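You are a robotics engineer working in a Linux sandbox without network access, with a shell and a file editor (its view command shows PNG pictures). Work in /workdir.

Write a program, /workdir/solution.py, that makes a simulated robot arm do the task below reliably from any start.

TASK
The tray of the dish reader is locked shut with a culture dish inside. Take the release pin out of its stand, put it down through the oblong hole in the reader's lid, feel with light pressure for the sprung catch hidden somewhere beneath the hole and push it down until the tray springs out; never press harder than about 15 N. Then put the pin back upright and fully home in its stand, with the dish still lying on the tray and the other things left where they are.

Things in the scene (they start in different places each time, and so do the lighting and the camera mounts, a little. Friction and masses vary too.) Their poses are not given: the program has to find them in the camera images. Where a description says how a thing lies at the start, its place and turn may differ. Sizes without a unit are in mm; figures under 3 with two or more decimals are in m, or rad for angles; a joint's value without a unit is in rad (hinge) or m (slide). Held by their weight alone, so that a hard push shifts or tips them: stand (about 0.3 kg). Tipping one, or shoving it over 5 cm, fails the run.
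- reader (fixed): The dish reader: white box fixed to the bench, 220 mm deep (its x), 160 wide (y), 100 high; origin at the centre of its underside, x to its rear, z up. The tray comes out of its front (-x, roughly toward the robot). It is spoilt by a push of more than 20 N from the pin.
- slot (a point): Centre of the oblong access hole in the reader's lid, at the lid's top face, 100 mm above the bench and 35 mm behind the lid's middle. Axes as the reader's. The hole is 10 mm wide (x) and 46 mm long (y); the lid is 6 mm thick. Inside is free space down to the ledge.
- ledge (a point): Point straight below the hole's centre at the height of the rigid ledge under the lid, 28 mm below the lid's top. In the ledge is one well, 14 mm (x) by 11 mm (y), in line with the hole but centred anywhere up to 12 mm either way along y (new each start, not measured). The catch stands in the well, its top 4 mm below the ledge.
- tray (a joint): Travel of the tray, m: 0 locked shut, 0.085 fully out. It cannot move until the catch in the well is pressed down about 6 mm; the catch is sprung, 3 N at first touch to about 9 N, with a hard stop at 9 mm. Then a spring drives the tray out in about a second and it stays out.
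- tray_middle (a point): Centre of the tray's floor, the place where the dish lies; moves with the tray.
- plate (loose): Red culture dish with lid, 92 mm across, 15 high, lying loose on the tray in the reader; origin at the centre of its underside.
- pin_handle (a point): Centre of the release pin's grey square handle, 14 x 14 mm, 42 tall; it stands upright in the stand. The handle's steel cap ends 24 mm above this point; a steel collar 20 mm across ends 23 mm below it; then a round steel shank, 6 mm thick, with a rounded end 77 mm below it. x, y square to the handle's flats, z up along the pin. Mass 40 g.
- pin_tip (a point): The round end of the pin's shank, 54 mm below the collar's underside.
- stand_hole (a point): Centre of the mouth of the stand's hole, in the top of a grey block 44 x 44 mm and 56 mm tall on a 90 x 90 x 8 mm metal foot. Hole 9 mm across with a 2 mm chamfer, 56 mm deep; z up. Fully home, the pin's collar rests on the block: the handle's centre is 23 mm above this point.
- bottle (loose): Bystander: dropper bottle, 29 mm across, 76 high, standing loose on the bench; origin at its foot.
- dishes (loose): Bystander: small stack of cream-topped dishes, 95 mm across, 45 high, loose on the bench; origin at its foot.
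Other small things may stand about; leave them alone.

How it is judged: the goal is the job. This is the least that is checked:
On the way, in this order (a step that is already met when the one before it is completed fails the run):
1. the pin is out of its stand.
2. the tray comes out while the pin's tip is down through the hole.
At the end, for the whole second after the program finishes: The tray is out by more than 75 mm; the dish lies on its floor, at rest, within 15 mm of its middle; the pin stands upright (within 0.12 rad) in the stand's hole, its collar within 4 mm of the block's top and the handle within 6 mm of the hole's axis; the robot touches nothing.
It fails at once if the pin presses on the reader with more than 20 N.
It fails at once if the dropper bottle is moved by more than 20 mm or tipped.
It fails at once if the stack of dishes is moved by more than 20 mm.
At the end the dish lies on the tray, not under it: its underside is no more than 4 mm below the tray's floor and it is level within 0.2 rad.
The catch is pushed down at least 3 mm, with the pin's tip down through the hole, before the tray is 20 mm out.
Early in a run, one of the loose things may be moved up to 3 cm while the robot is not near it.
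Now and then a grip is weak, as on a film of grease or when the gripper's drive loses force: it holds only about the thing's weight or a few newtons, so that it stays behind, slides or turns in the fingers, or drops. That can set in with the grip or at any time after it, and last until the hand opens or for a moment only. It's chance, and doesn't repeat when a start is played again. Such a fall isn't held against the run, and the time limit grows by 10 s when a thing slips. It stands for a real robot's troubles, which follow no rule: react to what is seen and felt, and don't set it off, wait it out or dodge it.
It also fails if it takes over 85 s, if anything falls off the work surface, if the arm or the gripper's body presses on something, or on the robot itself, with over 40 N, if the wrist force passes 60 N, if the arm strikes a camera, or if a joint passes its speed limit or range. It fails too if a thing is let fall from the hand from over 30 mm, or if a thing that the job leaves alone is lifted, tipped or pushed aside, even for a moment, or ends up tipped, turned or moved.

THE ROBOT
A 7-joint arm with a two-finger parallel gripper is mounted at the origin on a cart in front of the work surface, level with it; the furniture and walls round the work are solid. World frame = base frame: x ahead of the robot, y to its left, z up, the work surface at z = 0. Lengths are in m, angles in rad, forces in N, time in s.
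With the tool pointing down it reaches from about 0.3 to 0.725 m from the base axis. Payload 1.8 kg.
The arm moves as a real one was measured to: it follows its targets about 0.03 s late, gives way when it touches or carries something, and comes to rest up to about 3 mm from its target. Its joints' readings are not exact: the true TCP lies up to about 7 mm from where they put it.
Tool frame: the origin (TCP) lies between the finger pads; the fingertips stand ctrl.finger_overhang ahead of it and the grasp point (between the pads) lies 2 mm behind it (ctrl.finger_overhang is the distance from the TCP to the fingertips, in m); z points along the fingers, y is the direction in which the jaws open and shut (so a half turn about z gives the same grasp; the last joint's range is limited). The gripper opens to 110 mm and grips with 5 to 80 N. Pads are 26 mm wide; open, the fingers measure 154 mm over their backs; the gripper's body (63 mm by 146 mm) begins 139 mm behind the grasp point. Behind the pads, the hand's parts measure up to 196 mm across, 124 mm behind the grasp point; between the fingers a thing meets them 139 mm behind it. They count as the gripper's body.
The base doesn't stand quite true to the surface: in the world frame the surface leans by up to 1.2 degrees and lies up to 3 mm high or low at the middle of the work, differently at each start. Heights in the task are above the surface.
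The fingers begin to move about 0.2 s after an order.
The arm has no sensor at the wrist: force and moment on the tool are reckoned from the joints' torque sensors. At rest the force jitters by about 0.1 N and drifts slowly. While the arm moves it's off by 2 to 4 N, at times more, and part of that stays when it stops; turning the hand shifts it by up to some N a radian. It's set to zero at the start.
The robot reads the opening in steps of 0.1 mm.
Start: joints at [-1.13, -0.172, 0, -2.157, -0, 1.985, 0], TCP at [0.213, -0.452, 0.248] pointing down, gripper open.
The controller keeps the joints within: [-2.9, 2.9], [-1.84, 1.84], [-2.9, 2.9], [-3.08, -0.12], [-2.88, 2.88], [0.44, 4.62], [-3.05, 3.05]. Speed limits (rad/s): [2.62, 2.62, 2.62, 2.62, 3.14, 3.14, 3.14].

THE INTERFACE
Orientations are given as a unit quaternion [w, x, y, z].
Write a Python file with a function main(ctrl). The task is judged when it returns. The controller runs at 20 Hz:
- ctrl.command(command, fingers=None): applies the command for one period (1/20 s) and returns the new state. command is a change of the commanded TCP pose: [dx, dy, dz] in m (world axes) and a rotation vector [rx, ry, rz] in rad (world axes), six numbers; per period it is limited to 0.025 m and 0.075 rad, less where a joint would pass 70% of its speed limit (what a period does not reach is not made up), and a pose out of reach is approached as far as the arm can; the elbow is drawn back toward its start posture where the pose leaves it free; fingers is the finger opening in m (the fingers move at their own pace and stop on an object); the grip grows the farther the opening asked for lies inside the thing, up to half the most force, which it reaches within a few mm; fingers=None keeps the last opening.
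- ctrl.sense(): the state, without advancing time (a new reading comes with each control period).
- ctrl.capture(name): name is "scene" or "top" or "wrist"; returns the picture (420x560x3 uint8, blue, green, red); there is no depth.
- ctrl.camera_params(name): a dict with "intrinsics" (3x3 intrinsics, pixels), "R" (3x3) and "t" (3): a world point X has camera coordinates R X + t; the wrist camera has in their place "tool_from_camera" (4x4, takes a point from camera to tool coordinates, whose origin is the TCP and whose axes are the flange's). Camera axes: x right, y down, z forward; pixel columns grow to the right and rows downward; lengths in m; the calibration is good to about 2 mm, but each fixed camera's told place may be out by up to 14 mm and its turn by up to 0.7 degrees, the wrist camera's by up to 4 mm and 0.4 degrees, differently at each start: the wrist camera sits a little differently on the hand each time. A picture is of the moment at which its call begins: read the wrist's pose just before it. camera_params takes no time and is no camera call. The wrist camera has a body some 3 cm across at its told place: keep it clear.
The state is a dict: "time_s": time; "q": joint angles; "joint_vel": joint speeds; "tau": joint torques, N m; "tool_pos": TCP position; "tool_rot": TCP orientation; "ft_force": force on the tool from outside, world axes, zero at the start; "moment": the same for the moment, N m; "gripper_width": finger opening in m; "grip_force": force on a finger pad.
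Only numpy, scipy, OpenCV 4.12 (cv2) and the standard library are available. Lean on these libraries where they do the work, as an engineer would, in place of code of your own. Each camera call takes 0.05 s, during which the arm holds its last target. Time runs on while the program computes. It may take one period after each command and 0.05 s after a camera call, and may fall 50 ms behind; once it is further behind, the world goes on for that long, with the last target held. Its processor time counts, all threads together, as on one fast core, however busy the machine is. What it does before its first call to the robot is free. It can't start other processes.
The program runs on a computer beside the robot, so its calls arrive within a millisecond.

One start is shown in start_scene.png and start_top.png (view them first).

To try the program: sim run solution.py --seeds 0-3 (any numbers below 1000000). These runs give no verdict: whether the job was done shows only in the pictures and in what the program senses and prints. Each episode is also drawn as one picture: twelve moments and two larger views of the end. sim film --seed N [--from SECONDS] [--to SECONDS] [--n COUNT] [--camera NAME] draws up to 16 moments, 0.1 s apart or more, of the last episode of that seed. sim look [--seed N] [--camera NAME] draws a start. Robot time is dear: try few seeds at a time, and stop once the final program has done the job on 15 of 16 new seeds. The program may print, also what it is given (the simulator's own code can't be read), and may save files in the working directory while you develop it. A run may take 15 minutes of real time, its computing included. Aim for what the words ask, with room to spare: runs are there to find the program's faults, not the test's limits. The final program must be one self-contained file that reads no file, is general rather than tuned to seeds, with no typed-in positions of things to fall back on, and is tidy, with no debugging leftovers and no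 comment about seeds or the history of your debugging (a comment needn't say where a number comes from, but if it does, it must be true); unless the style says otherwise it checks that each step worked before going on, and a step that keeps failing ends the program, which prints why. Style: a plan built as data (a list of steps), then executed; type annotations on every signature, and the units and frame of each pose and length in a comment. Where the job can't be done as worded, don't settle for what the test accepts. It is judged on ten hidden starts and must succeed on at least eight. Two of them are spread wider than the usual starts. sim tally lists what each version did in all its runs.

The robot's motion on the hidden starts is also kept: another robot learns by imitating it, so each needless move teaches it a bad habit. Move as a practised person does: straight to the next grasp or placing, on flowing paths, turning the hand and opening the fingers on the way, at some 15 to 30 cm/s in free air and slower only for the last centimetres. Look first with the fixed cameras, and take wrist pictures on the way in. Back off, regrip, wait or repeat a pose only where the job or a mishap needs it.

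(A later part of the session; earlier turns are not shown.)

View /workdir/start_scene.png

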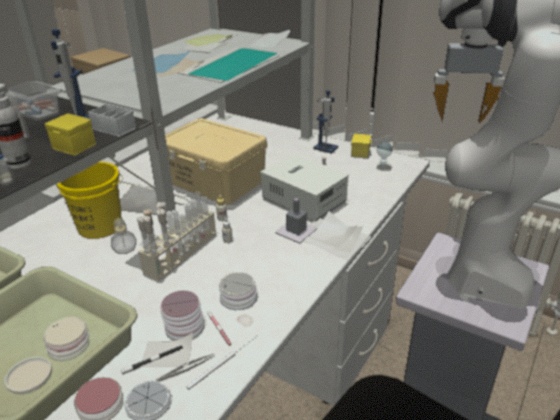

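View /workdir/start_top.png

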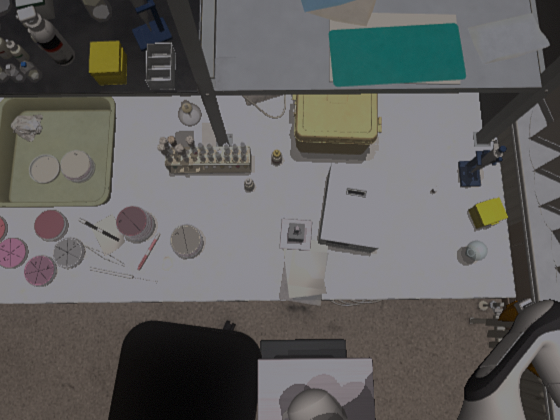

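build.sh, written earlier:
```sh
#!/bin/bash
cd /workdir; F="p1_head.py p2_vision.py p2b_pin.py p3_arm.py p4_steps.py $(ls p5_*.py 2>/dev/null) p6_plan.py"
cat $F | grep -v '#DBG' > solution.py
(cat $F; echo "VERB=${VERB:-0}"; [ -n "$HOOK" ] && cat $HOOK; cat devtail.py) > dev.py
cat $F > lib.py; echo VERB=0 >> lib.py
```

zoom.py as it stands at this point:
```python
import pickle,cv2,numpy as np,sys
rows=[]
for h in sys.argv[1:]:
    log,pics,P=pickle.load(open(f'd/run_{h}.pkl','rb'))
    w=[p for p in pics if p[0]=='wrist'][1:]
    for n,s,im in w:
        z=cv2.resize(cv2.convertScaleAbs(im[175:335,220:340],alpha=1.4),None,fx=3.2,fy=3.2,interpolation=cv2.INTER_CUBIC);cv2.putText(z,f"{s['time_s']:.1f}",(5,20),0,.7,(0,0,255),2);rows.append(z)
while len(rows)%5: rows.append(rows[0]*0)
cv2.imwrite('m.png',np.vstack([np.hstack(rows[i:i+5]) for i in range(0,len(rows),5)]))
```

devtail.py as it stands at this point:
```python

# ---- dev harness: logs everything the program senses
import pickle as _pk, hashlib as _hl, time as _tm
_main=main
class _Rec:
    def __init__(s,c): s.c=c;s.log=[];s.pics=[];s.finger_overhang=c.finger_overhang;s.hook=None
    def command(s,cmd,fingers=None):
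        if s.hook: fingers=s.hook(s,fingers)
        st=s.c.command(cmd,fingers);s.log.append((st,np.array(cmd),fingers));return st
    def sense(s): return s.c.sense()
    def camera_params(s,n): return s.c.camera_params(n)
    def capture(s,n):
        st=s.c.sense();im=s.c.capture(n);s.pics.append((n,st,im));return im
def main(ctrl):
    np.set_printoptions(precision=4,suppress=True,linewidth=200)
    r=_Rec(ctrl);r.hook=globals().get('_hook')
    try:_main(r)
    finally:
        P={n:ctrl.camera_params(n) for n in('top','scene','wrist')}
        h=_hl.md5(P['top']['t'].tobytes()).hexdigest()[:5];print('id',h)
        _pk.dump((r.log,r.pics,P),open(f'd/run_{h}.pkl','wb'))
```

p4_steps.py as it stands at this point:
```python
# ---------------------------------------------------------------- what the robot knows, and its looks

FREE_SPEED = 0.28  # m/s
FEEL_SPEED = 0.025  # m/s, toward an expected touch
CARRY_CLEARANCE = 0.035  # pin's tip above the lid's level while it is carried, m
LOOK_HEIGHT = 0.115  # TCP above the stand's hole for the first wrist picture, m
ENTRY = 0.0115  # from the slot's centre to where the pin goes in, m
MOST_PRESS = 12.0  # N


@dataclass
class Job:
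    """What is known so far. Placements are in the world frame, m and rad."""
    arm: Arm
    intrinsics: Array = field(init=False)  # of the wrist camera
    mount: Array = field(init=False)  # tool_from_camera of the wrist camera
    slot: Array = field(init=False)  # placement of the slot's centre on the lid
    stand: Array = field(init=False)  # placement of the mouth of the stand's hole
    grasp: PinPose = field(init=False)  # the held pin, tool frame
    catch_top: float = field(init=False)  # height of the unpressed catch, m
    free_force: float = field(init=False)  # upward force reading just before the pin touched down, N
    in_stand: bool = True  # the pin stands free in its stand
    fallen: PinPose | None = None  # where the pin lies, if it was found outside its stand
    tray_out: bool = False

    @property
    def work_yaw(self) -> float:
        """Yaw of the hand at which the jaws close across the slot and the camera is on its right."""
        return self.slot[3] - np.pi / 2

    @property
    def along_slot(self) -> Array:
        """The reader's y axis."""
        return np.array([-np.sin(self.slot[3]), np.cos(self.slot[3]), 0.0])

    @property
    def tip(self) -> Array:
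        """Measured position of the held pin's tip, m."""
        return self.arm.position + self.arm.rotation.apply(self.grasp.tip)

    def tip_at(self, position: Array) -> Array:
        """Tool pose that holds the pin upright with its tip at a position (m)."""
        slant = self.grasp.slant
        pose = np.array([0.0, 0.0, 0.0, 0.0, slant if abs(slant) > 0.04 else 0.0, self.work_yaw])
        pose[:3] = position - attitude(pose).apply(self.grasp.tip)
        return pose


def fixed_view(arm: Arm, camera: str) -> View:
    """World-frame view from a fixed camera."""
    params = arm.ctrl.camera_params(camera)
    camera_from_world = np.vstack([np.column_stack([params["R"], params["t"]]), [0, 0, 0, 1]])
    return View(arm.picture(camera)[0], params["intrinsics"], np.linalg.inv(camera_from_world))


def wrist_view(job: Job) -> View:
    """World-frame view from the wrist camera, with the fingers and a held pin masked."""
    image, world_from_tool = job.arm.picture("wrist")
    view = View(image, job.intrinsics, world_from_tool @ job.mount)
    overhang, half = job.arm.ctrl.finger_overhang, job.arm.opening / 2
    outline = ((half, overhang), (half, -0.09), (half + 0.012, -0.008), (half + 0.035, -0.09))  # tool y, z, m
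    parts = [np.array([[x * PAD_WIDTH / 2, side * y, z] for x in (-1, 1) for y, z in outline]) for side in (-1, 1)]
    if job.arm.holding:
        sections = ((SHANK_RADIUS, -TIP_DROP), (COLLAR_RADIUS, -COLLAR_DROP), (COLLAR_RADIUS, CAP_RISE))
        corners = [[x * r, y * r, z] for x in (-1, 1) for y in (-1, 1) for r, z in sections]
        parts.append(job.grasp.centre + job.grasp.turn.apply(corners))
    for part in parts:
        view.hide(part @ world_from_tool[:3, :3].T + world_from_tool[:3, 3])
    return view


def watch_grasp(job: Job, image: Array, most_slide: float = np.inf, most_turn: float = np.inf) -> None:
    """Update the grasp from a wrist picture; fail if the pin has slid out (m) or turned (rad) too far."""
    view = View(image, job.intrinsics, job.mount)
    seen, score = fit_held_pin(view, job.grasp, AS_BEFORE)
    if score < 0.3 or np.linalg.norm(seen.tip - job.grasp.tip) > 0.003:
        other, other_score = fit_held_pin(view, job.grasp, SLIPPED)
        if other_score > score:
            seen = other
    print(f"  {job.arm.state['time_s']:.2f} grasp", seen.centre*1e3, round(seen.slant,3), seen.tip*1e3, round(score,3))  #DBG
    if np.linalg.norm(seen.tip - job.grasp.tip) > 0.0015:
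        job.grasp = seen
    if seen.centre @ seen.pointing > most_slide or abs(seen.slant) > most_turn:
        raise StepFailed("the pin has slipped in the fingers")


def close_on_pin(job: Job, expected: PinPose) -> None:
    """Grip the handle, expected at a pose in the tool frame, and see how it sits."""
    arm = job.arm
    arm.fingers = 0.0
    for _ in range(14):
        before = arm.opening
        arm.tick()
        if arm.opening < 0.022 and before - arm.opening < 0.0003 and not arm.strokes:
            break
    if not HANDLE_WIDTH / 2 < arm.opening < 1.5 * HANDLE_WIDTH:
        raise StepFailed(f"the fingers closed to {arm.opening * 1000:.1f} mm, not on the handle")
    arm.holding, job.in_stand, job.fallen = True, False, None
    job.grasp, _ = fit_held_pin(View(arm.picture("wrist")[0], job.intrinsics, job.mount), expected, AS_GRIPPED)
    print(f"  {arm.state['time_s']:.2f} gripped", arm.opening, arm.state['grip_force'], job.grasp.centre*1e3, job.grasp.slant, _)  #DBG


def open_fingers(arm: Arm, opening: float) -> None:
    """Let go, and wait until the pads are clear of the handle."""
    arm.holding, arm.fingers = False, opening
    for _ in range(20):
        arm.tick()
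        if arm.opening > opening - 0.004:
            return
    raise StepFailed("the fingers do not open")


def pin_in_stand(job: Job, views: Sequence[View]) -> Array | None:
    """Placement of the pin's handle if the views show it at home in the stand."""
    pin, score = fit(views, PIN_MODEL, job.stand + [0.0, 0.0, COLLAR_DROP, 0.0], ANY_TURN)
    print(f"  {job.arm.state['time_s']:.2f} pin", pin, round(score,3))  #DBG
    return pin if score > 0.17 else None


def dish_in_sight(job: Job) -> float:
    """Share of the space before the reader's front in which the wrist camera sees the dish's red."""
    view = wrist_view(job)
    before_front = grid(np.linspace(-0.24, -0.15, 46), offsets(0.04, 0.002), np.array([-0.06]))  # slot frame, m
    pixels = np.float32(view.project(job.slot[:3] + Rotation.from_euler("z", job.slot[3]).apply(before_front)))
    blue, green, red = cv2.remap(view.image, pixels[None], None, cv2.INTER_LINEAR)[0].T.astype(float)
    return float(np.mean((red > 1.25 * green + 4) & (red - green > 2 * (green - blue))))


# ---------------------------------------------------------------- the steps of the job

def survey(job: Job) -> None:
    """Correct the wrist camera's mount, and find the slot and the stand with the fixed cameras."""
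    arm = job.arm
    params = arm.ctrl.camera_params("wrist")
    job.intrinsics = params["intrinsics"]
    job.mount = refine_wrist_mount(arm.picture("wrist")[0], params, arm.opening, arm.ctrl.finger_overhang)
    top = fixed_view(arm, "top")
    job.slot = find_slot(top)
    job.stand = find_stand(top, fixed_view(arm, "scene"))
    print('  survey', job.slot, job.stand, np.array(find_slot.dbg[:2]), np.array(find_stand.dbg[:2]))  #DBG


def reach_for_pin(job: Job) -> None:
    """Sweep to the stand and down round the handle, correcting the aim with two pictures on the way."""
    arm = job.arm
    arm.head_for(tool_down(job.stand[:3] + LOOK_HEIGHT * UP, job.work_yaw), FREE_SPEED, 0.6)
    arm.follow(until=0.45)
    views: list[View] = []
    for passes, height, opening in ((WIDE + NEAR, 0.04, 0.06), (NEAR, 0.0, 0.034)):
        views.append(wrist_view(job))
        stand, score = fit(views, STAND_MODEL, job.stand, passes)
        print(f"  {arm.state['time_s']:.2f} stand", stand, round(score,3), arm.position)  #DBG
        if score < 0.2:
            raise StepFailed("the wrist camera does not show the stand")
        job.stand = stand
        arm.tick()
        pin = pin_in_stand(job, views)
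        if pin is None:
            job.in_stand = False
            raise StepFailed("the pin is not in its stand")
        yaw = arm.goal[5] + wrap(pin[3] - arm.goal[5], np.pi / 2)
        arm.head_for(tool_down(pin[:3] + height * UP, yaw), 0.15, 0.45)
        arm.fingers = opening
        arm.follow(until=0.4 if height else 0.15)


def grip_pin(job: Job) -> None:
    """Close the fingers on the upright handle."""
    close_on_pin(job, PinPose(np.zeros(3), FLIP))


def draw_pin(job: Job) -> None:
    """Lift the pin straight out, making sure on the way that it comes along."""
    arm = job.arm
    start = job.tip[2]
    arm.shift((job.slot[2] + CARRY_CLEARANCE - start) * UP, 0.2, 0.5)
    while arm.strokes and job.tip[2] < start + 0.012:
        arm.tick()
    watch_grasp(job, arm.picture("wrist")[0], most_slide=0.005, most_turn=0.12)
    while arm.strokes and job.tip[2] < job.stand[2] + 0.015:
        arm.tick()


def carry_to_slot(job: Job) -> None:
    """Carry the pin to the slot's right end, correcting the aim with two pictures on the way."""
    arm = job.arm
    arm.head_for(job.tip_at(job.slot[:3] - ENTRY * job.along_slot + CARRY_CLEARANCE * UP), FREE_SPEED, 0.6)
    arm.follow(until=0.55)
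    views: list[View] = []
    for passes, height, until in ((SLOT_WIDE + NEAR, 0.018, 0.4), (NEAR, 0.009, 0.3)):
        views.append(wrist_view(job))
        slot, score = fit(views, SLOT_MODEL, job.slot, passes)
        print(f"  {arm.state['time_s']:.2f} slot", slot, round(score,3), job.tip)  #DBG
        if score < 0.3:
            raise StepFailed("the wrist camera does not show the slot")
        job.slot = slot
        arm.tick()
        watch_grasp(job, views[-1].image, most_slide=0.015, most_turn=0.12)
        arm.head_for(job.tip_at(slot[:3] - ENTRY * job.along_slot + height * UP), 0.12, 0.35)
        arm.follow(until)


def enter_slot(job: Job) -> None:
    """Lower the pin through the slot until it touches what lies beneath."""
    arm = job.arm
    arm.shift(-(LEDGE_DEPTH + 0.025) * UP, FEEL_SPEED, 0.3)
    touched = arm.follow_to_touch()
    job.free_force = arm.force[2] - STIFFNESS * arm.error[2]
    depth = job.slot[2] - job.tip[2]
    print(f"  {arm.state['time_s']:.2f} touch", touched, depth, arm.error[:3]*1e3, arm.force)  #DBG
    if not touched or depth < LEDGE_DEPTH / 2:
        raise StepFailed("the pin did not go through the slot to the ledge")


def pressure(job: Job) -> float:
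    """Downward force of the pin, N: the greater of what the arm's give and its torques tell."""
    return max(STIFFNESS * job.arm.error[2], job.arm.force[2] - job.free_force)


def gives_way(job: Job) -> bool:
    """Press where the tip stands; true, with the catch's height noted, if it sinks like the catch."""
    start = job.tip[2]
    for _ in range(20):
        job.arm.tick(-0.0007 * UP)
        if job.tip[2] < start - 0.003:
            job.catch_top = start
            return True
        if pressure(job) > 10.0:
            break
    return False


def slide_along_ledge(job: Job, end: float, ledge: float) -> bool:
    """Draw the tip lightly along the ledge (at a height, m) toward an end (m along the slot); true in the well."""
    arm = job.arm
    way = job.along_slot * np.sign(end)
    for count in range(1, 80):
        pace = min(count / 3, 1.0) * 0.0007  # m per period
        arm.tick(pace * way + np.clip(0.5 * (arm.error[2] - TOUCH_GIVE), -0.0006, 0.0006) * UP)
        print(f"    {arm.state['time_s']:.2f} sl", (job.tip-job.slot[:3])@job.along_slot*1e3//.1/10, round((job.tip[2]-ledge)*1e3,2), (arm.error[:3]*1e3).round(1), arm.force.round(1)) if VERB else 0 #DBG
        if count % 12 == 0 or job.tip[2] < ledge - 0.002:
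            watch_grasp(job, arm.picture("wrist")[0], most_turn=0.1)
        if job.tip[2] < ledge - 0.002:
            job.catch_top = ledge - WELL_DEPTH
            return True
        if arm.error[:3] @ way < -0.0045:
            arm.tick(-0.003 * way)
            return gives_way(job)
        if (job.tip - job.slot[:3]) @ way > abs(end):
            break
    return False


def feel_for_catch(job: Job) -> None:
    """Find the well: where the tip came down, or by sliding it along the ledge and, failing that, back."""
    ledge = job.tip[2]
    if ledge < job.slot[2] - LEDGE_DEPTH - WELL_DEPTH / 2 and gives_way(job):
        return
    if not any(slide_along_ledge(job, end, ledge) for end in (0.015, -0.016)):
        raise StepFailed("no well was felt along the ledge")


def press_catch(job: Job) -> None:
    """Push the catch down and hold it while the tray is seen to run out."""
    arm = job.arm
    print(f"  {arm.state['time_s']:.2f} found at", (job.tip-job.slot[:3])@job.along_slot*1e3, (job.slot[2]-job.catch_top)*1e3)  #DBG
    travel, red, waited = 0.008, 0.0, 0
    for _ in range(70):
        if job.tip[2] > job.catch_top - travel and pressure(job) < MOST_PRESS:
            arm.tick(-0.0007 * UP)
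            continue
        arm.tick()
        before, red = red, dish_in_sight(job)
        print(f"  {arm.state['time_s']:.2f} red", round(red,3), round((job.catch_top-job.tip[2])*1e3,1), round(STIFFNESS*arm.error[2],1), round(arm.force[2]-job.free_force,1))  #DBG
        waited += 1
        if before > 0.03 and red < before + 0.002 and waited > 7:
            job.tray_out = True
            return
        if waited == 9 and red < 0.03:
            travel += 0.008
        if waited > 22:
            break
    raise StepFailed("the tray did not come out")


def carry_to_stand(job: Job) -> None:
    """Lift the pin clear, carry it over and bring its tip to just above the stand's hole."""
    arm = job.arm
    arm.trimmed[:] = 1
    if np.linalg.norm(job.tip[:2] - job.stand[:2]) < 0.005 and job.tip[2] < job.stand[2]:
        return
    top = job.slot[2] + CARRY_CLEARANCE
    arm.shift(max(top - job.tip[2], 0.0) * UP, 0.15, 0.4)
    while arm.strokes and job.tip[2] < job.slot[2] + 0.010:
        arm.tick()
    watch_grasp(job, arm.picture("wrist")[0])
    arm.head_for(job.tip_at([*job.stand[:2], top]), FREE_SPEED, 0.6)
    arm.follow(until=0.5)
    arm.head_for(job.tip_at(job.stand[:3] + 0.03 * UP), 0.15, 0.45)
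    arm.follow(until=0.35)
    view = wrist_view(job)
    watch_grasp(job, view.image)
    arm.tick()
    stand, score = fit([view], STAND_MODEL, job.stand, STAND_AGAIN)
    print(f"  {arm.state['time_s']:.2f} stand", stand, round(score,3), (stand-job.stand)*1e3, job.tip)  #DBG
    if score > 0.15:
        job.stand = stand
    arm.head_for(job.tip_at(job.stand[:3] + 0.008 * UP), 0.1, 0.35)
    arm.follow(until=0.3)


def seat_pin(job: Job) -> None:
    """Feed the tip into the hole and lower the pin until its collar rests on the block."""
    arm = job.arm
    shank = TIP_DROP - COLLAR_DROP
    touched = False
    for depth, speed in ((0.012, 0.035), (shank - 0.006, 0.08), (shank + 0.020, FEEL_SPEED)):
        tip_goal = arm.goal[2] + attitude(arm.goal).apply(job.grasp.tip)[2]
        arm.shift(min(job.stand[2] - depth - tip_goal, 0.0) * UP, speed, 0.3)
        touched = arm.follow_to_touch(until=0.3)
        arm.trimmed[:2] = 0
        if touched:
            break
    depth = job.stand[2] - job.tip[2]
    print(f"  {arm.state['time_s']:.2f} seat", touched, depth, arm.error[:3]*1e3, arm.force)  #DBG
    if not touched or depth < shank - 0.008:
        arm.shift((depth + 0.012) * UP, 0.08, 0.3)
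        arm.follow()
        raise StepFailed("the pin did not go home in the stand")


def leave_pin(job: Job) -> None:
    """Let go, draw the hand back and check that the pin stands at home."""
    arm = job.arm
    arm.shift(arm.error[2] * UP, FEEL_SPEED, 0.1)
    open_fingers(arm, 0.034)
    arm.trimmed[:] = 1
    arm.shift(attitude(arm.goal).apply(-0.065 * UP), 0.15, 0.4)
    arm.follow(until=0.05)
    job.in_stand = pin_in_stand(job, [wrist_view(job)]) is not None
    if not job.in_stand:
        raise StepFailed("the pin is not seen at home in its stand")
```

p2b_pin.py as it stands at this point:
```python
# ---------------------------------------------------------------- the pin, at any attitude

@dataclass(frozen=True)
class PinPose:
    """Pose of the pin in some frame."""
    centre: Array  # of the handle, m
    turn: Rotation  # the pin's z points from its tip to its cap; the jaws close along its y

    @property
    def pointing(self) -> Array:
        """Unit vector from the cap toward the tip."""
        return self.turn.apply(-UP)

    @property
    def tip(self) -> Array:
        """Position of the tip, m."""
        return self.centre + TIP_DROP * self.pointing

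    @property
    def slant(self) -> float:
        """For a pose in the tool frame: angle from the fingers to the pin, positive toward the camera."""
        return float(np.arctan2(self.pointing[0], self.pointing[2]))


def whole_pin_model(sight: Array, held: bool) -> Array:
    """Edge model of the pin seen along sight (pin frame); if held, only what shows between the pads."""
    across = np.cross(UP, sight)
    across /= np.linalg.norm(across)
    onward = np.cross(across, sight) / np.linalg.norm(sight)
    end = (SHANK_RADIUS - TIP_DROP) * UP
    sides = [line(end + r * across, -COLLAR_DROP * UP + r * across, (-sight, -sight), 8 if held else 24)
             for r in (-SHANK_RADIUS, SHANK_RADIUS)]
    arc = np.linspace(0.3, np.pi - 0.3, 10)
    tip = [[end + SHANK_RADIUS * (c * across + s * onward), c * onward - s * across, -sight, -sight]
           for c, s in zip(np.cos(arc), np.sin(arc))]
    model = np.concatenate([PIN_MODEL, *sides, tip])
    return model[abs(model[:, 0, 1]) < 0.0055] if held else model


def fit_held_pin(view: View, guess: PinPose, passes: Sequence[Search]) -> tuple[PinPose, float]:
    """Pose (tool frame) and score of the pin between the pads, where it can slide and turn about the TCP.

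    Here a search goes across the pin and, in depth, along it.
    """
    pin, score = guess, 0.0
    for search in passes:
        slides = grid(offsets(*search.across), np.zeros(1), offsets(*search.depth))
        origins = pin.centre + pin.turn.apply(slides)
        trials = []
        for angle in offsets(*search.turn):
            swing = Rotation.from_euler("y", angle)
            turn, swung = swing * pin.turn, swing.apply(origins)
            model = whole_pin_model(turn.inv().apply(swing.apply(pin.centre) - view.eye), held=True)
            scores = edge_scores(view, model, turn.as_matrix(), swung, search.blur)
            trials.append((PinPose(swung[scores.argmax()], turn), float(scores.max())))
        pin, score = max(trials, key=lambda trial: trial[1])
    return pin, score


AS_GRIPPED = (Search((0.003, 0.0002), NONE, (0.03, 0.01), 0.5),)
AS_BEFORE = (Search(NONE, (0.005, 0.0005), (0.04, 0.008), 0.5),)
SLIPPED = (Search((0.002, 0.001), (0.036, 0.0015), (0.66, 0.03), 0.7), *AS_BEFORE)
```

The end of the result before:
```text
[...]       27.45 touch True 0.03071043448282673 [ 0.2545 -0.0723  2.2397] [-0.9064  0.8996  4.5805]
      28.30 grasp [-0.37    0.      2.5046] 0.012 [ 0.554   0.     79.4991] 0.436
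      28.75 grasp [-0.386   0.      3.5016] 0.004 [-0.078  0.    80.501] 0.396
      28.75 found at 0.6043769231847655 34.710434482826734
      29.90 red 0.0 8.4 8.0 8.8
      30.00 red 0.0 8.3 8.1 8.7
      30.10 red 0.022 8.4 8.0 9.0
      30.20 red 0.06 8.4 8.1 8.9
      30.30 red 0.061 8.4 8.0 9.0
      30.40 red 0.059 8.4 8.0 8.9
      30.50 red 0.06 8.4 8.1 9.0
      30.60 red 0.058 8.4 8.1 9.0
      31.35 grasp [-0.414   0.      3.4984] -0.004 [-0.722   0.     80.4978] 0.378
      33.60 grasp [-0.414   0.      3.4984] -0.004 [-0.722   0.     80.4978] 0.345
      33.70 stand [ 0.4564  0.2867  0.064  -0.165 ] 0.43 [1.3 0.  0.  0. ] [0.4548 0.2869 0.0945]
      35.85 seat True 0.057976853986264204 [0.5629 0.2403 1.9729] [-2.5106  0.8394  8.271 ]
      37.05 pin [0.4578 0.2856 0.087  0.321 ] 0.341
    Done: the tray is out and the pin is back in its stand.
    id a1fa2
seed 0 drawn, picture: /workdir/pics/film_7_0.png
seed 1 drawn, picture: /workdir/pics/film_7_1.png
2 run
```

```bash
cd /workdir; sed -i "s/s.pics.append((n,st,im))/s.pics.append((n,st,im))/; s/_pk.dump((r.log,r.pics,P)/_pk.dump((r.log,[(n,s,cv2.imencode('.png',i)[1]) for n,s,i in r.pics[:70]],P)/" devtail.py
cat > ld.py <<'E'
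import pickle,cv2,numpy as np
def load(h):
    log,pics,P=pickle.load(open(f'/workdir/d/run_{h}.pkl','rb'))
    return log,[(n,s,im if im.ndim==3 else cv2.imdecode(im,1)) for n,s,im in pics],P
E
python3 - <<'E'
from ld import *
log,pics,P=load('a1fa2')
o=[]
for n,s,im in pics:
    if n=='wrist' and s['gripper_width']<.02 and not 11<s['time_s']<13 and not 30<s['time_s']<31:
        z=cv2.resize(cv2.convertScaleAbs(im[210:305,255:300],alpha=1.8),None,fx=5,fy=5,interpolation=cv2.INTER_CUBIC);cv2.putText(z,f"{s['time_s']:.1f}",(5,20),0,.7,(0,0,255),2);o.append(z)
while len(o)%8:o.append(o[0]*0)
cv2.imwrite('m.png',np.vstack([np.hstack(o[i:i+8]) for i in range(0,len(o),8)]))
for s,c,f in log:
    if 9.9<s['time_s']<11.1 or 17.8<s['time_s']<18.6: print(round(s['time_s'],2),s['gripper_width'],round(s['grip_force'],1),s['ft_force'].round(1),(s['tool_pos']*1e3).round(1))
print(min(s['grip_force'] for s,c,f in log if 5.5<s['time_s']<18))
im=[p[2] for p in pics if 30.55<p[1]['time_s']<30.65 or 30.45<p[1]['time_s']<30.55][0];cv2.imwrite('m2.png',im);print(im[215,480:550:3])
E
```

View /workdir/m.png

View /workdir/m2.png

```text
9.95 0.012558 17.2 [-1.4  0.4  0.8] [619.7 -91.7 149.1]
10.0 0.012558 17.2 [-1.2  0.3  0.3] [619.7 -91.7 147.8]
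10.05 0.012558 17.2 [-0.4  0.4  1.2] [619.7 -91.7 146.6]
10.1 0.012558 17.2 [-0.7  0.2  2.7] [619.8 -91.7 145.4]
10.15 0.012558 17.2 [-0.2  0.2  3.7] [619.8 -91.8 144.5]
10.2 0.012558 17.2 [0.5 0.1 3.6] [619.8 -91.9 143.9]
10.25 0.012558 17.6 [-0.3 -0.1  4.4] [619.8 -91.9 143.3]
10.3 0.012558 17.7 [-0.2 -0.   5.8] [619.9 -92.  142.6]
10.35 0.012695999999999999 17.7 [-0.7 -0.3  7.9] [620.  -92.1 142. ]
10.4 0.012695999999999999 17.6 [-0.6 -0.2  9.1] [620.2 -92.1 141.6]
10.45 0.012695999999999999 17.5 [-0.5  0.2 10.2] [620.2 -92.2 141.2]
10.5 0.012834 17.4 [-0.3  0.5 10.9] [620.3 -92.2 141. ]
10.55 0.012834 17.3 [-0.3  0.5 10.5] [620.4 -92.2 140.8]
10.6 0.012972 17.4 [0.2 0.6 9.7] [620.4 -92.1 140.1]
10.65 0.011868 41.5 [-0.6  0.9 11.8] [620.  -92.1 138.5]
10.7 0.011592 40.0 [-1.8  0.5 11.6] [620.5 -92.2 138.2]
10.75 0.011592 40.0 [-1.5  0.3 12.4] [620.5 -92.2 138.2]
10.8 0.011592 40.0 [-1.4  0.2 13. ] [620.5 -92.2 138.2]
10.85 0.011592 40.0 [-1.1  0.4 13.5] [620.4 -92.2 138.1]
10.9 0.011592 40.0 [-0.9  0.3 13.7] [620.4 -92.2 138.1]
11.0 0.011592 40.0 [-0.9  0.3 13.7] [620.4 -92.1 138.1]
17.85 0.011592 40.0 [0.6 3.  1.4] [457.7 286.6  90.6]
17.9 0.011592 40.0 [0.4 2.6 1.6] [457.7 286.6  89.7]
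17.95 0.011592 40.0 [-0.2  2.6  1.8] [457.7 286.5  89.1]
18.0 0.011592 40.0 [-0.4  2.4  2.1] [457.7 286.6  88.6]
18.05 0.011592 40.0 [-0.4  2.4  1.8] [457.7 286.5  87.7]
18.1 0.011592 40.0 [0.1 1.9 1.8] [457.6 286.5  86.4]
18.15 0.011592 40.0 [0.4 0.9 2.3] [457.6 286.6  84.8]
18.2 0.011592 40.0 [0.6 0.  2.3] [457.6 286.6  83.1]
18.25 0.011592 40.0 [0.6 0.1 2. ] [457.7 286.6  81.5]
18.3 0.011592 42.4 [-0.3 -0.7  6. ] [457.9 286.6  80.5]
18.35 0.011592 42.4 [-1.4 -1.1  7.3] [457.9 286.7  80.4]
18.4 0.011592 42.7 [-1.  -0.9  7.6] [457.8 286.6  80.3]
18.45 0.011592 43.0 [-1.7 -0.9  8. ] [457.9 286.6  80.2]
18.5 0.011592 43.0 [-1.8 -0.9  8. ] [457.9 286.6  80.2]
18.55 0.011592 42.9 [-1.7 -0.7  7.5] [457.9 286.6  80.2]
17.20163583755493
[[139 153 155]
 [138 153 155]
 [138 153 155]
 [139 154 156]
 [137 151 154]
 [137 151 154]
 [138 153 155]
 [137 152 154]
 [137 152 154]
 [118 128 146]
 [104 106 142]
 [103 107 143]
 [100 105 138]
 [105 109 159]
 [103 107 148]
 [120 125 157]
 [ 91  92  95]
 [ 91  94  96]
 [ 89  91  93]
 [ 88  90  92]
 [ 89  89  93]
 [ 89  91  93]
 [ 88  90  91]
 [ 74  79  81]]
```

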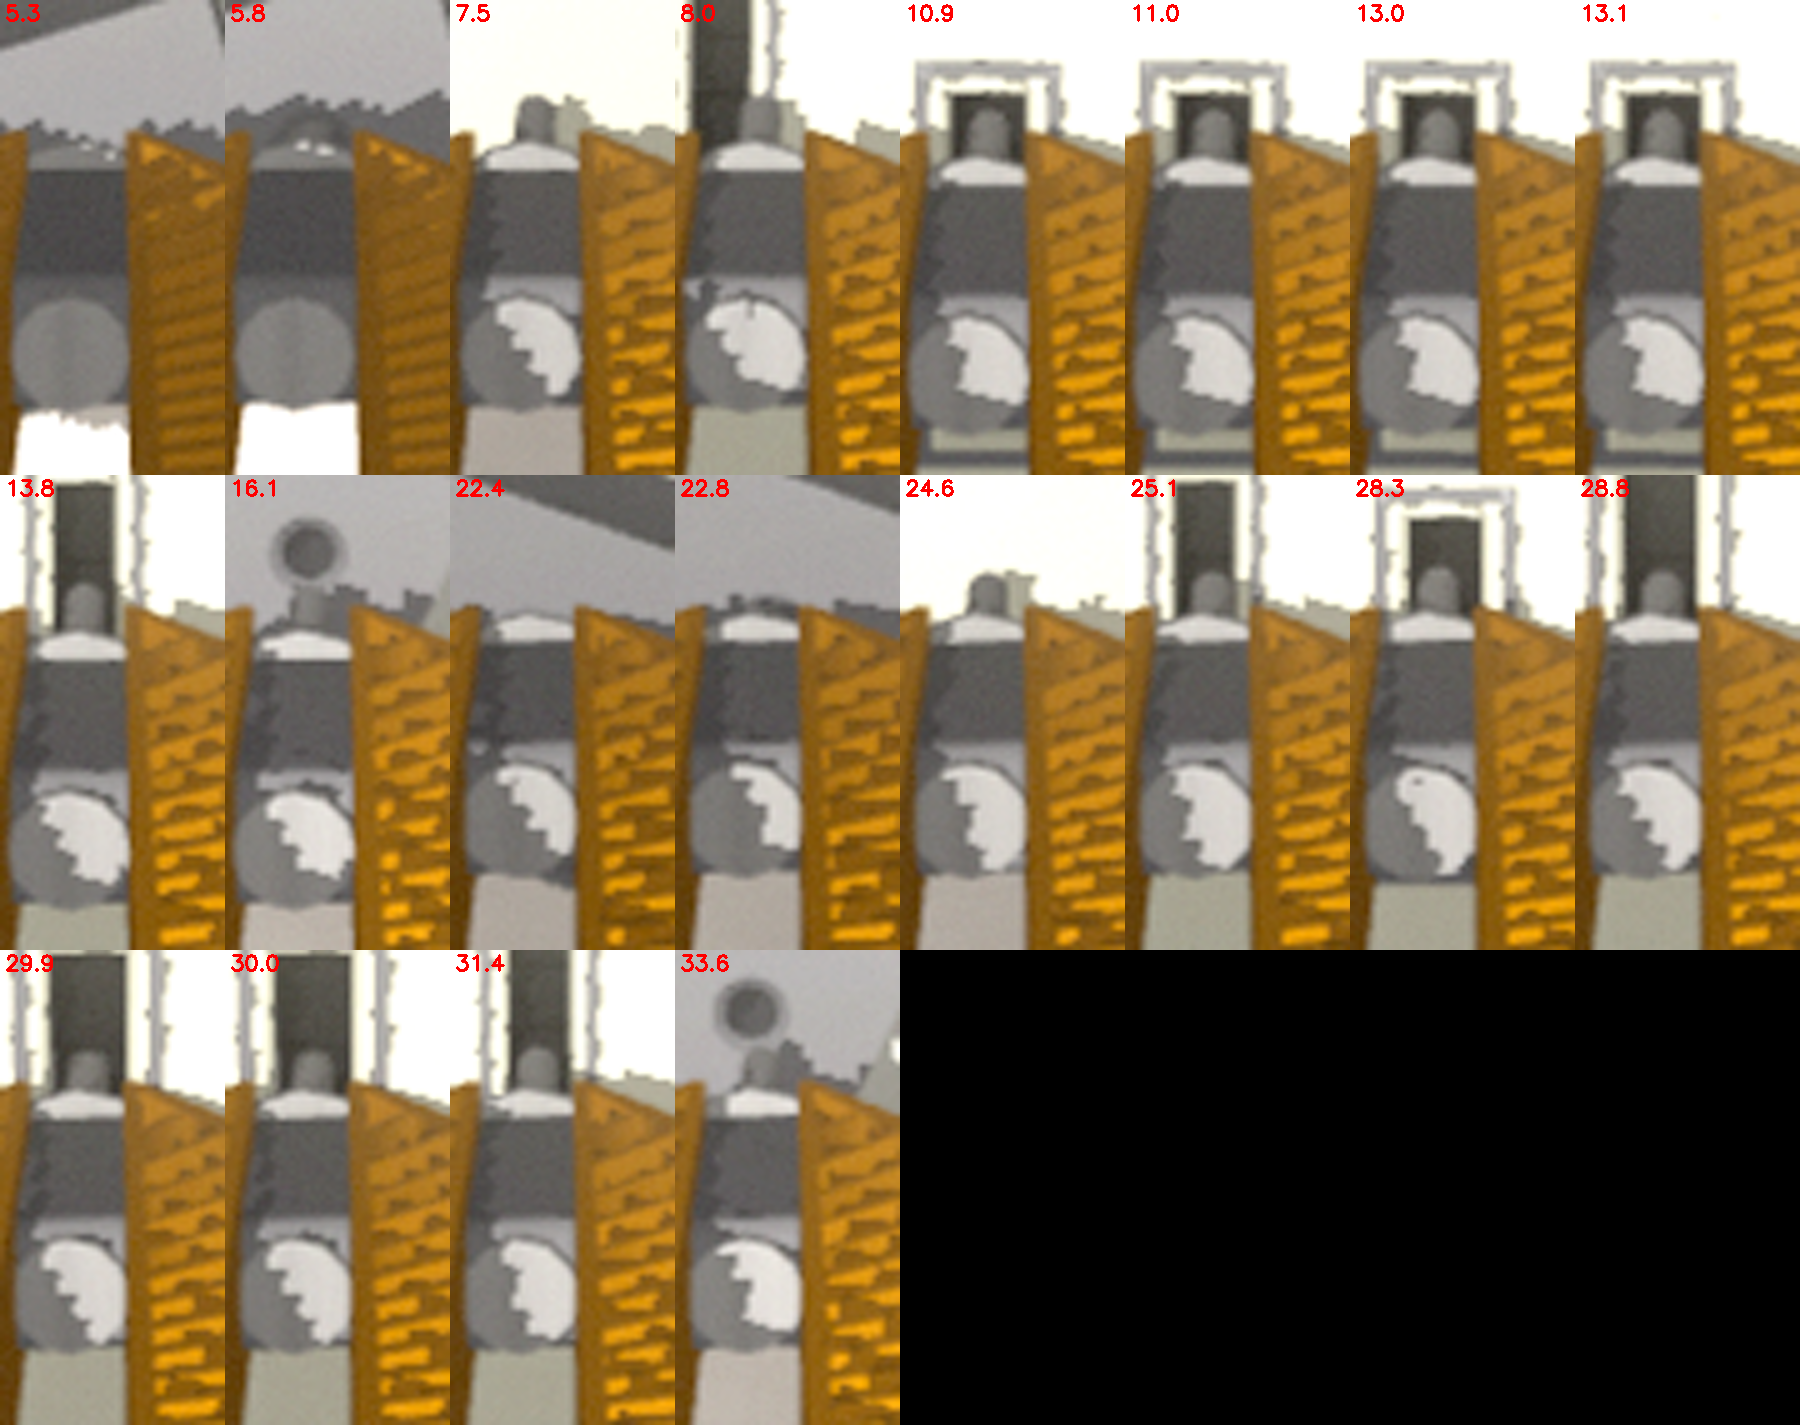

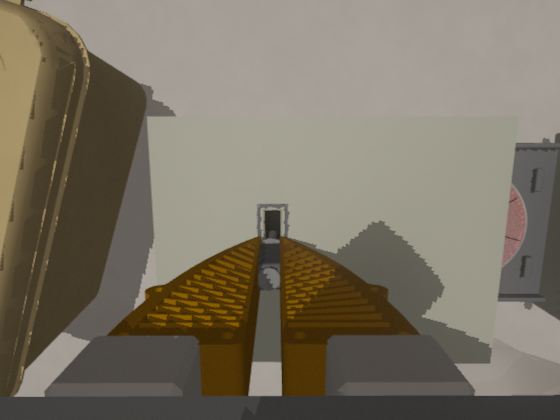

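```bash
cd /workdir; cat > ed.py <<'E'
def sub(f,a,b):
    s=open(f).read(); assert s.count(a)==1,(f,a,s.count(a)); open(f,'w').write(s.replace(a,b))
def between(f,a,b,new):
    s=open(f).read(); i=s.index(a); j=s.index(b,i); open(f,'w').write(s[:i]+new+s[j:])
E
python3 - <<'E'
from ed import *
between('p4_steps.py','def dish_in_sight','# ------','''def dish_in_sight(job: Job, view: View) -> float:
    """Share of the space before the reader's front in which a view shows the dish's red."""
    before_front = grid(np.linspace(-0.24, -0.15, 46), offsets(0.06, 0.002), np.array([-0.06]))  # slot frame, m
    pixels = np.float32(view.project(job.slot[:3] + Rotation.from_euler("z", job.slot[3]).apply(before_front)))
    blue, green, red = cv2.remap(view.image, pixels[None], None, cv2.INTER_LINEAR)[0].T.astype(float)
    return float(np.mean((red > 1.2 * green + 3) & (red - green > 2 * (green - blue))))


''')
sub('p4_steps.py','dish_in_sight(job)\n','dish_in_sight(job, fixed_view(arm, "scene"))\n')
sub('p4_steps.py','FEEL_SPEED = 0.025','FEEL_SPEED = 0.03')
sub('p4_steps.py','''        if before > 0.03 and red < before + 0.002 and waited > 7:
''','''        if waited == 9: print('  wrist red', dish_in_sight(job, wrist_view(job)))  #DBG
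        if before > 0.01 and red < before + 0.01 and waited > 8:
''')
sub('p2b_pin.py','SLIPPED = (Search((0.002, 0.001),','SLIPPED = (Search(NONE,')
sub('p4_steps.py','''    if ledge < job.slot[2] - LEDGE_DEPTH - WELL_DEPTH / 2 and gives_way(job):''','''    if ledge < job.slot[2] - LEDGE_DEPTH - WELL_DEPTH / 2 and gives_way(job):''')
E
./build.sh; sim run dev.py --seeds 2-5
```

```text
seed 2: ran (20.01 s, 0.11 s of it while the program computed)
  peaks (forces smoothed over 0.04 s; joint_speed as a share of its limit): {'wrist_N': 7.32, 'joint_speed': 0.37}
  printed:
      survey [ 0.61  -0.195  0.1   -0.3  ] [0.595 0.207 0.064 0.   ] [1.6369 1.1702] [1.4414 0.9889]
      3.10 stand [ 0.5796  0.2128  0.059  -0.065 ] 0.426 [0.5796 0.1807 0.1814]
      3.20 pin [0.5798 0.213  0.082  0.267 ] 0.339
      3.90 stand [ 0.5788  0.2109  0.064  -0.065 ] 0.401 [0.5829 0.2118 0.134 ]
      4.00 pin [0.5783 0.2107 0.087  0.345 ] 0.314
      5.10 gripped 0.011868 39.99986431299476 [0.3998 0.     0.012 ] -0.029999999999999995 0.2945992648601532
      5.55 grasp [0.3848 0.     0.5118] -0.03 [-1.9248  0.     77.4771] 0.317
      7.40 slot [ 0.6003 -0.1924  0.088  -0.24  ] 0.66 [ 0.6019 -0.1456  0.1349]
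      7.50 grasp [0.386  0.     1.0055] -0.014 [-0.692  0.    77.998] 0.39
      7.85 slot [ 0.6004 -0.1924  0.092  -0.24  ] 0.448 [ 0.6016 -0.2058  0.1234]
      7.95 grasp [0.3848 0.     0.5118] -0.03 [-1.9248  0.     77.4771] 0.335
      9.85 touch True 0.028303100298055925 [ 0.3038 -0.0298  2.5368] [-2.3373 -0.9872  6.9462]
      10.35 grasp [0.386  0.     1.0055] -0.014 [-0.692  0.    77.998] 0.34
      10.35 found at -5.2136372913501035 32.30310029805593
      11.45 red 0.115 8.8 6.3 6.3
      11.55 red 0.226 8.9 6.0 6.8
      11.65 red 0.305 8.9 6.1 6.7
      11.75 red 0.365 8.9 6.0 6.7
      11.85 red 0.401 8.9 6.1 6.7
      11.95 red 0.404 9.0 6.0 6.8
      12.05 red 0.398 8.9 6.0 6.7
      12.15 red 0.399 8.9 6.0 6.8
      12.25 red 0.399 8.9 6.0 6.7
      wrist red 0.05203136136849608
      13.00 grasp [0.386  0.     1.0055] -0.014 [-0.692  0.    77.998] 0.359
      15.25 grasp [0.3779 0.     1.0086] -0.022 [-1.316   0.     77.9899] 0.321
      15.35 stand [ 0.5785  0.2106  0.064  -0.065 ] 0.347 [-0.3 -0.3  0.   0. ] [0.5787 0.2102 0.0945]
      17.35 seat True 0.056063882545492244 [ 0.3561 -0.1969  1.7758] [-0.6268 -0.6622  1.7776]
      18.55 pin [ 0.5785  0.2088  0.087  -0.377 ] 0.381
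    Done: the tray is out and the pin is back in its stand.
    id 33819
seed 3: ran (20.63 s, 0.13 s of it while the program computed)
  peaks (forces smoothed over 0.04 s; joint_speed as a share of its limit): {'wrist_N': 8.28, 'joint_speed': 0.29}
  printed:
      survey [ 0.59   -0.2075  0.1     0.    ] [ 0.4885  0.1     0.064  -0.18  ] [1.6281 1.018 ] [1.5242 1.1867]
      2.60 stand [ 0.4881  0.1187  0.058  -0.06  ] 0.375 [0.4757 0.0756 0.1818]
      2.70 pin [ 0.4874  0.1178  0.081  -0.236 ] 0.261
      3.30 stand [ 0.4878  0.1184  0.058  -0.06  ] 0.381 [0.4877 0.1147 0.1331]
      3.40 pin [ 0.4873  0.1181  0.081  -0.294 ] 0.263
      4.50 gripped 0.011868 40.4614912730176 [0.1999 0.     0.006 ] -0.029999999999999995 0.24814929068088531
      4.95 grasp [0.1999 0.     0.0076] -0.038 [-2.7254  0.     76.952 ] 0.288
      6.60 slot [ 0.5905 -0.1885  0.087   0.06  ] 0.659 [ 0.574  -0.1704  0.1348]
      6.70 grasp [0.193  0.     0.5028] -0.014 [-0.885   0.     77.4952] 0.335
      7.05 slot [ 0.5903 -0.1888  0.09    0.045 ] 0.418 [ 0.5894 -0.2119  0.1239]
      7.15 grasp [0.2    0.     0.0044] -0.022 [-1.4939  0.     76.9858] 0.312
      8.95 touch True 0.0251464790781743 [ 0.296  -0.0612  2.6941] [-1.3073  0.4623  4.048 ]
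      9.55 grasp [-0.0723 -0.     -4.0043] 0.068 [ 5.1597  0.     72.8177] 0.126
      10.20 grasp [-0.1062 -0.     -4.5032] 0.068 [ 5.1257  0.     72.3189] 0.31
      10.85 grasp [-0.0702 -0.     -4.5039] 0.06 [ 4.547   0.     72.3575] 0.305
      11.50 grasp [-0.1043 -0.     -4.0036] 0.076 [ 5.7421  0.     72.7741] 0.309
      12.10 found at 8.339269830280063 26.205442207665783
      12.55 red 0.0 9.1 8.2 7.1
      12.65 red 0.04 9.2 8.0 6.7
      12.75 red 0.136 9.1 8.0 6.9
      12.85 red 0.216 9.1 8.0 6.8
      12.95 red 0.252 9.2 8.0 6.7
      13.05 red 0.252 9.2 8.0 6.8
      13.15 red 0.251 9.2 8.0 6.7
      13.25 red 0.249 9.2 8.0 6.8
      13.35 red 0.251 9.2 8.0 6.8
      wrist red 0.029223093371347115
      14.10 grasp [-0.0702 -0.     -4.5039] 0.06 [ 4.547   0.     72.3575] 0.275
      16.00 grasp [-0.0402 -0.     -4.0048] 0.06 [ 4.577   0.     72.8566] 0.285
      16.10 stand [ 0.4878  0.1184  0.058  -0.06  ] 0.315 [0. 0. 0. 0.] [0.4875 0.1192 0.0881]
      17.95 seat True 0.051954797409733654 [0.465 0.023 2.885] [-1.1352 -0.4728  6.5926]
      19.15 pin [0.4864 0.1189 0.081  0.134 ] 0.317
    Done: the tray is out and the pin is back in its stand.
    id 4f2c2
seed 4: ran (20.27 s, 0.17 s of it while the program computed)
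  peaks (forces smoothed over 0.04 s; joint_speed as a share of its limit): {'wrist_N': 7.59, 'joint_speed': 0.35}
  printed:
      survey [ 0.625  -0.1625  0.1    -0.3   ] [0.432  0.1355 0.064  0.    ] [1.5614 1.0024] [1.6029 1.0609]
      2.65 stand [ 0.4416  0.1377  0.067  -0.065 ] 0.535 [0.4228 0.1129 0.1815]
      2.75 pin [0.4426 0.1382 0.09   0.325 ] 0.336
      3.50 stand [ 0.4416  0.1379  0.066  -0.065 ] 0.501 [0.4408 0.138  0.1399]
      3.60 pin [0.4423 0.1383 0.089  0.285 ] 0.352
      4.70 gripped 0.011868 39.99634897336364 [0.2   0.    0.002] -0.01 0.3377217650413513
      5.15 grasp [0.19   0.     1.0019] -0.01 [-0.58    0.     77.9981] 0.337
      6.80 slot [ 0.6437 -0.16    0.098  -0.24  ] 0.713 [ 0.5924 -0.1249  0.1347]
      6.90 grasp [0.197  0.     1.5004] -0.002 [ 0.043   0.     78.5002] 0.458
      7.25 slot [ 0.6436 -0.16    0.099  -0.24  ] 0.484 [ 0.6294 -0.174   0.1267]
      7.35 grasp [0.19   0.     1.0019] -0.01 [-0.58    0.     77.9981] 0.424
      9.25 touch True 0.02816127159716042 [ 0.372  -0.012   2.6787] [0.3744 3.1174 7.8981]
      9.85 grasp [0.198  0.     1.0004] -0.002 [ 0.044   0.     78.0002] 0.436
      10.50 grasp [0.197  0.     1.5004] -0.002 [ 0.043   0.     78.5002] 0.422
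      10.75 grasp [0.197  0.     1.5004] -0.002 [ 0.043   0.     78.5002] 0.434
      10.75 found at 7.020612903979033 32.16127159716042
      11.85 red 0.006 9.3 6.5 6.0
      11.95 red 0.1 9.3 6.5 6.1
      12.05 red 0.192 9.3 6.5 6.3
      12.15 red 0.27 9.3 6.5 6.0
      12.25 red 0.3 9.3 6.5 5.9
      12.35 red 0.299 9.3 6.5 6.1
      12.45 red 0.301 9.3 6.5 6.0
      12.55 red 0.301 9.3 6.5 6.0
      12.65 red 0.3 9.3 6.5 6.1
      wrist red 0.05203136136849608
      13.40 grasp [0.198  0.     1.0004] -0.002 [ 0.044   0.     78.0002] 0.409
      15.45 grasp [0.19   0.     1.0019] -0.01 [-0.58    0.     77.9981] 0.373
      15.55 stand [ 0.4436  0.1376  0.066  -0.08  ] 0.345 [  2.   -0.3   0.  -15. ] [0.4412 0.1383 0.0959]
      17.55 seat True 0.05574729422839447 [0.5287 0.2577 2.0926] [1.6302 3.4625 4.2739]
      18.75 pin [ 0.4445  0.1379  0.089  -0.14  ] 0.372
    Done: the tray is out and the pin is back in its stand.
    id 99f00
seed 5: ran (17.15 s, 0.15 s of it while the program computed)
  peaks (forces smoothed over 0.04 s; joint_speed as a share of its limit): {'wrist_N': 7.51, 'joint_speed': 0.29}
  printed:
      survey [ 0.6275 -0.1225  0.1    -0.1   ] [ 0.605   0.0535  0.064  -0.156 ] [1.5935 1.301 ] [1.4527 1.1925]
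      2.65 stand [ 0.6085  0.0623  0.059  -0.061 ] 0.548 [0.584  0.0268 0.1819]
      2.75 pin [ 0.6089  0.062   0.082  -0.199 ] 0.374
      3.35 stand [ 0.6084  0.0621  0.06   -0.061 ] 0.499 [0.6082 0.0602 0.1335]
      3.45 pin [ 0.6084  0.0616  0.083  -0.061 ] 0.35
      4.55 gripped 0.012006 40.429203544517804 [-0.3998  0.     -0.012 ] -0.029999999999999995 0.3225819766521454
      5.00 grasp [-0.3998  0.     -0.012 ] -0.03 [-2.7095  0.     76.9534] 0.378
      6.10 slot [ 0.6337 -0.1163  0.091  -0.125 ] 0.672 [ 0.6209 -0.0841  0.1351]
      6.20 grasp [-0.4219  0.      0.991 ] -0.022 [-2.1158  0.     77.9723] 0.451
      6.55 slot [ 0.6337 -0.1163  0.091  -0.125 ] 0.453 [ 0.6271 -0.1315  0.1252]
      6.65 grasp [-0.4109  0.      0.4911] -0.022 [-2.1048  0.     77.4724] 0.402
      8.70 touch True 0.03248335486728031 [0.1234 0.0295 2.8567] [ 2.2944 -0.0193  6.9097]
      8.90 found at -11.448814067699068 32.48335486728031
      9.35 red 0.0 8.7 6.1 9.5
      9.45 red 0.004 8.8 6.0 9.4
      9.55 red 0.065 8.7 6.1 9.5
      9.65 red 0.132 8.7 6.0 9.6
      9.75 red 0.186 8.7 6.0 9.5
      9.85 red 0.185 8.7 6.1 9.6
      9.95 red 0.186 8.7 6.0 9.5
      10.05 red 0.184 8.7 6.1 9.5
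      10.15 red 0.185 8.7 6.1 9.4
      wrist red 0.04953670705630791
      10.90 grasp [-0.4109  0.      0.4911] -0.022 [-2.1048  0.     77.4724] 0.392
      12.40 grasp [-0.4109  0.      0.4911] -0.022 [-2.1048  0.     77.4724] 0.376
      12.50 stand [ 0.6084  0.0621  0.06   -0.076 ] 0.315 [  0.   0.   0. -15.] [0.6082 0.062  0.0902]
      14.45 seat True 0.05530950354610916 [0.4897 0.0206 2.5309] [-0.3916 -0.1639  7.7496]
      15.65 pin [ 0.6086  0.0593  0.083  -0.27  ] 0.367
    Done: the tray is out and the pin is back in its stand.
    id 2863b
seed 2 drawn, picture: /workdir/pics/film_11_2.png
seed 3 drawn, picture: /workdir/pics/film_11_3.png
seed 4 drawn, picture: /workdir/pics/film_11_4.png
seed 5 drawn, picture: /workdir/pics/film_11_5.png
4 run
```

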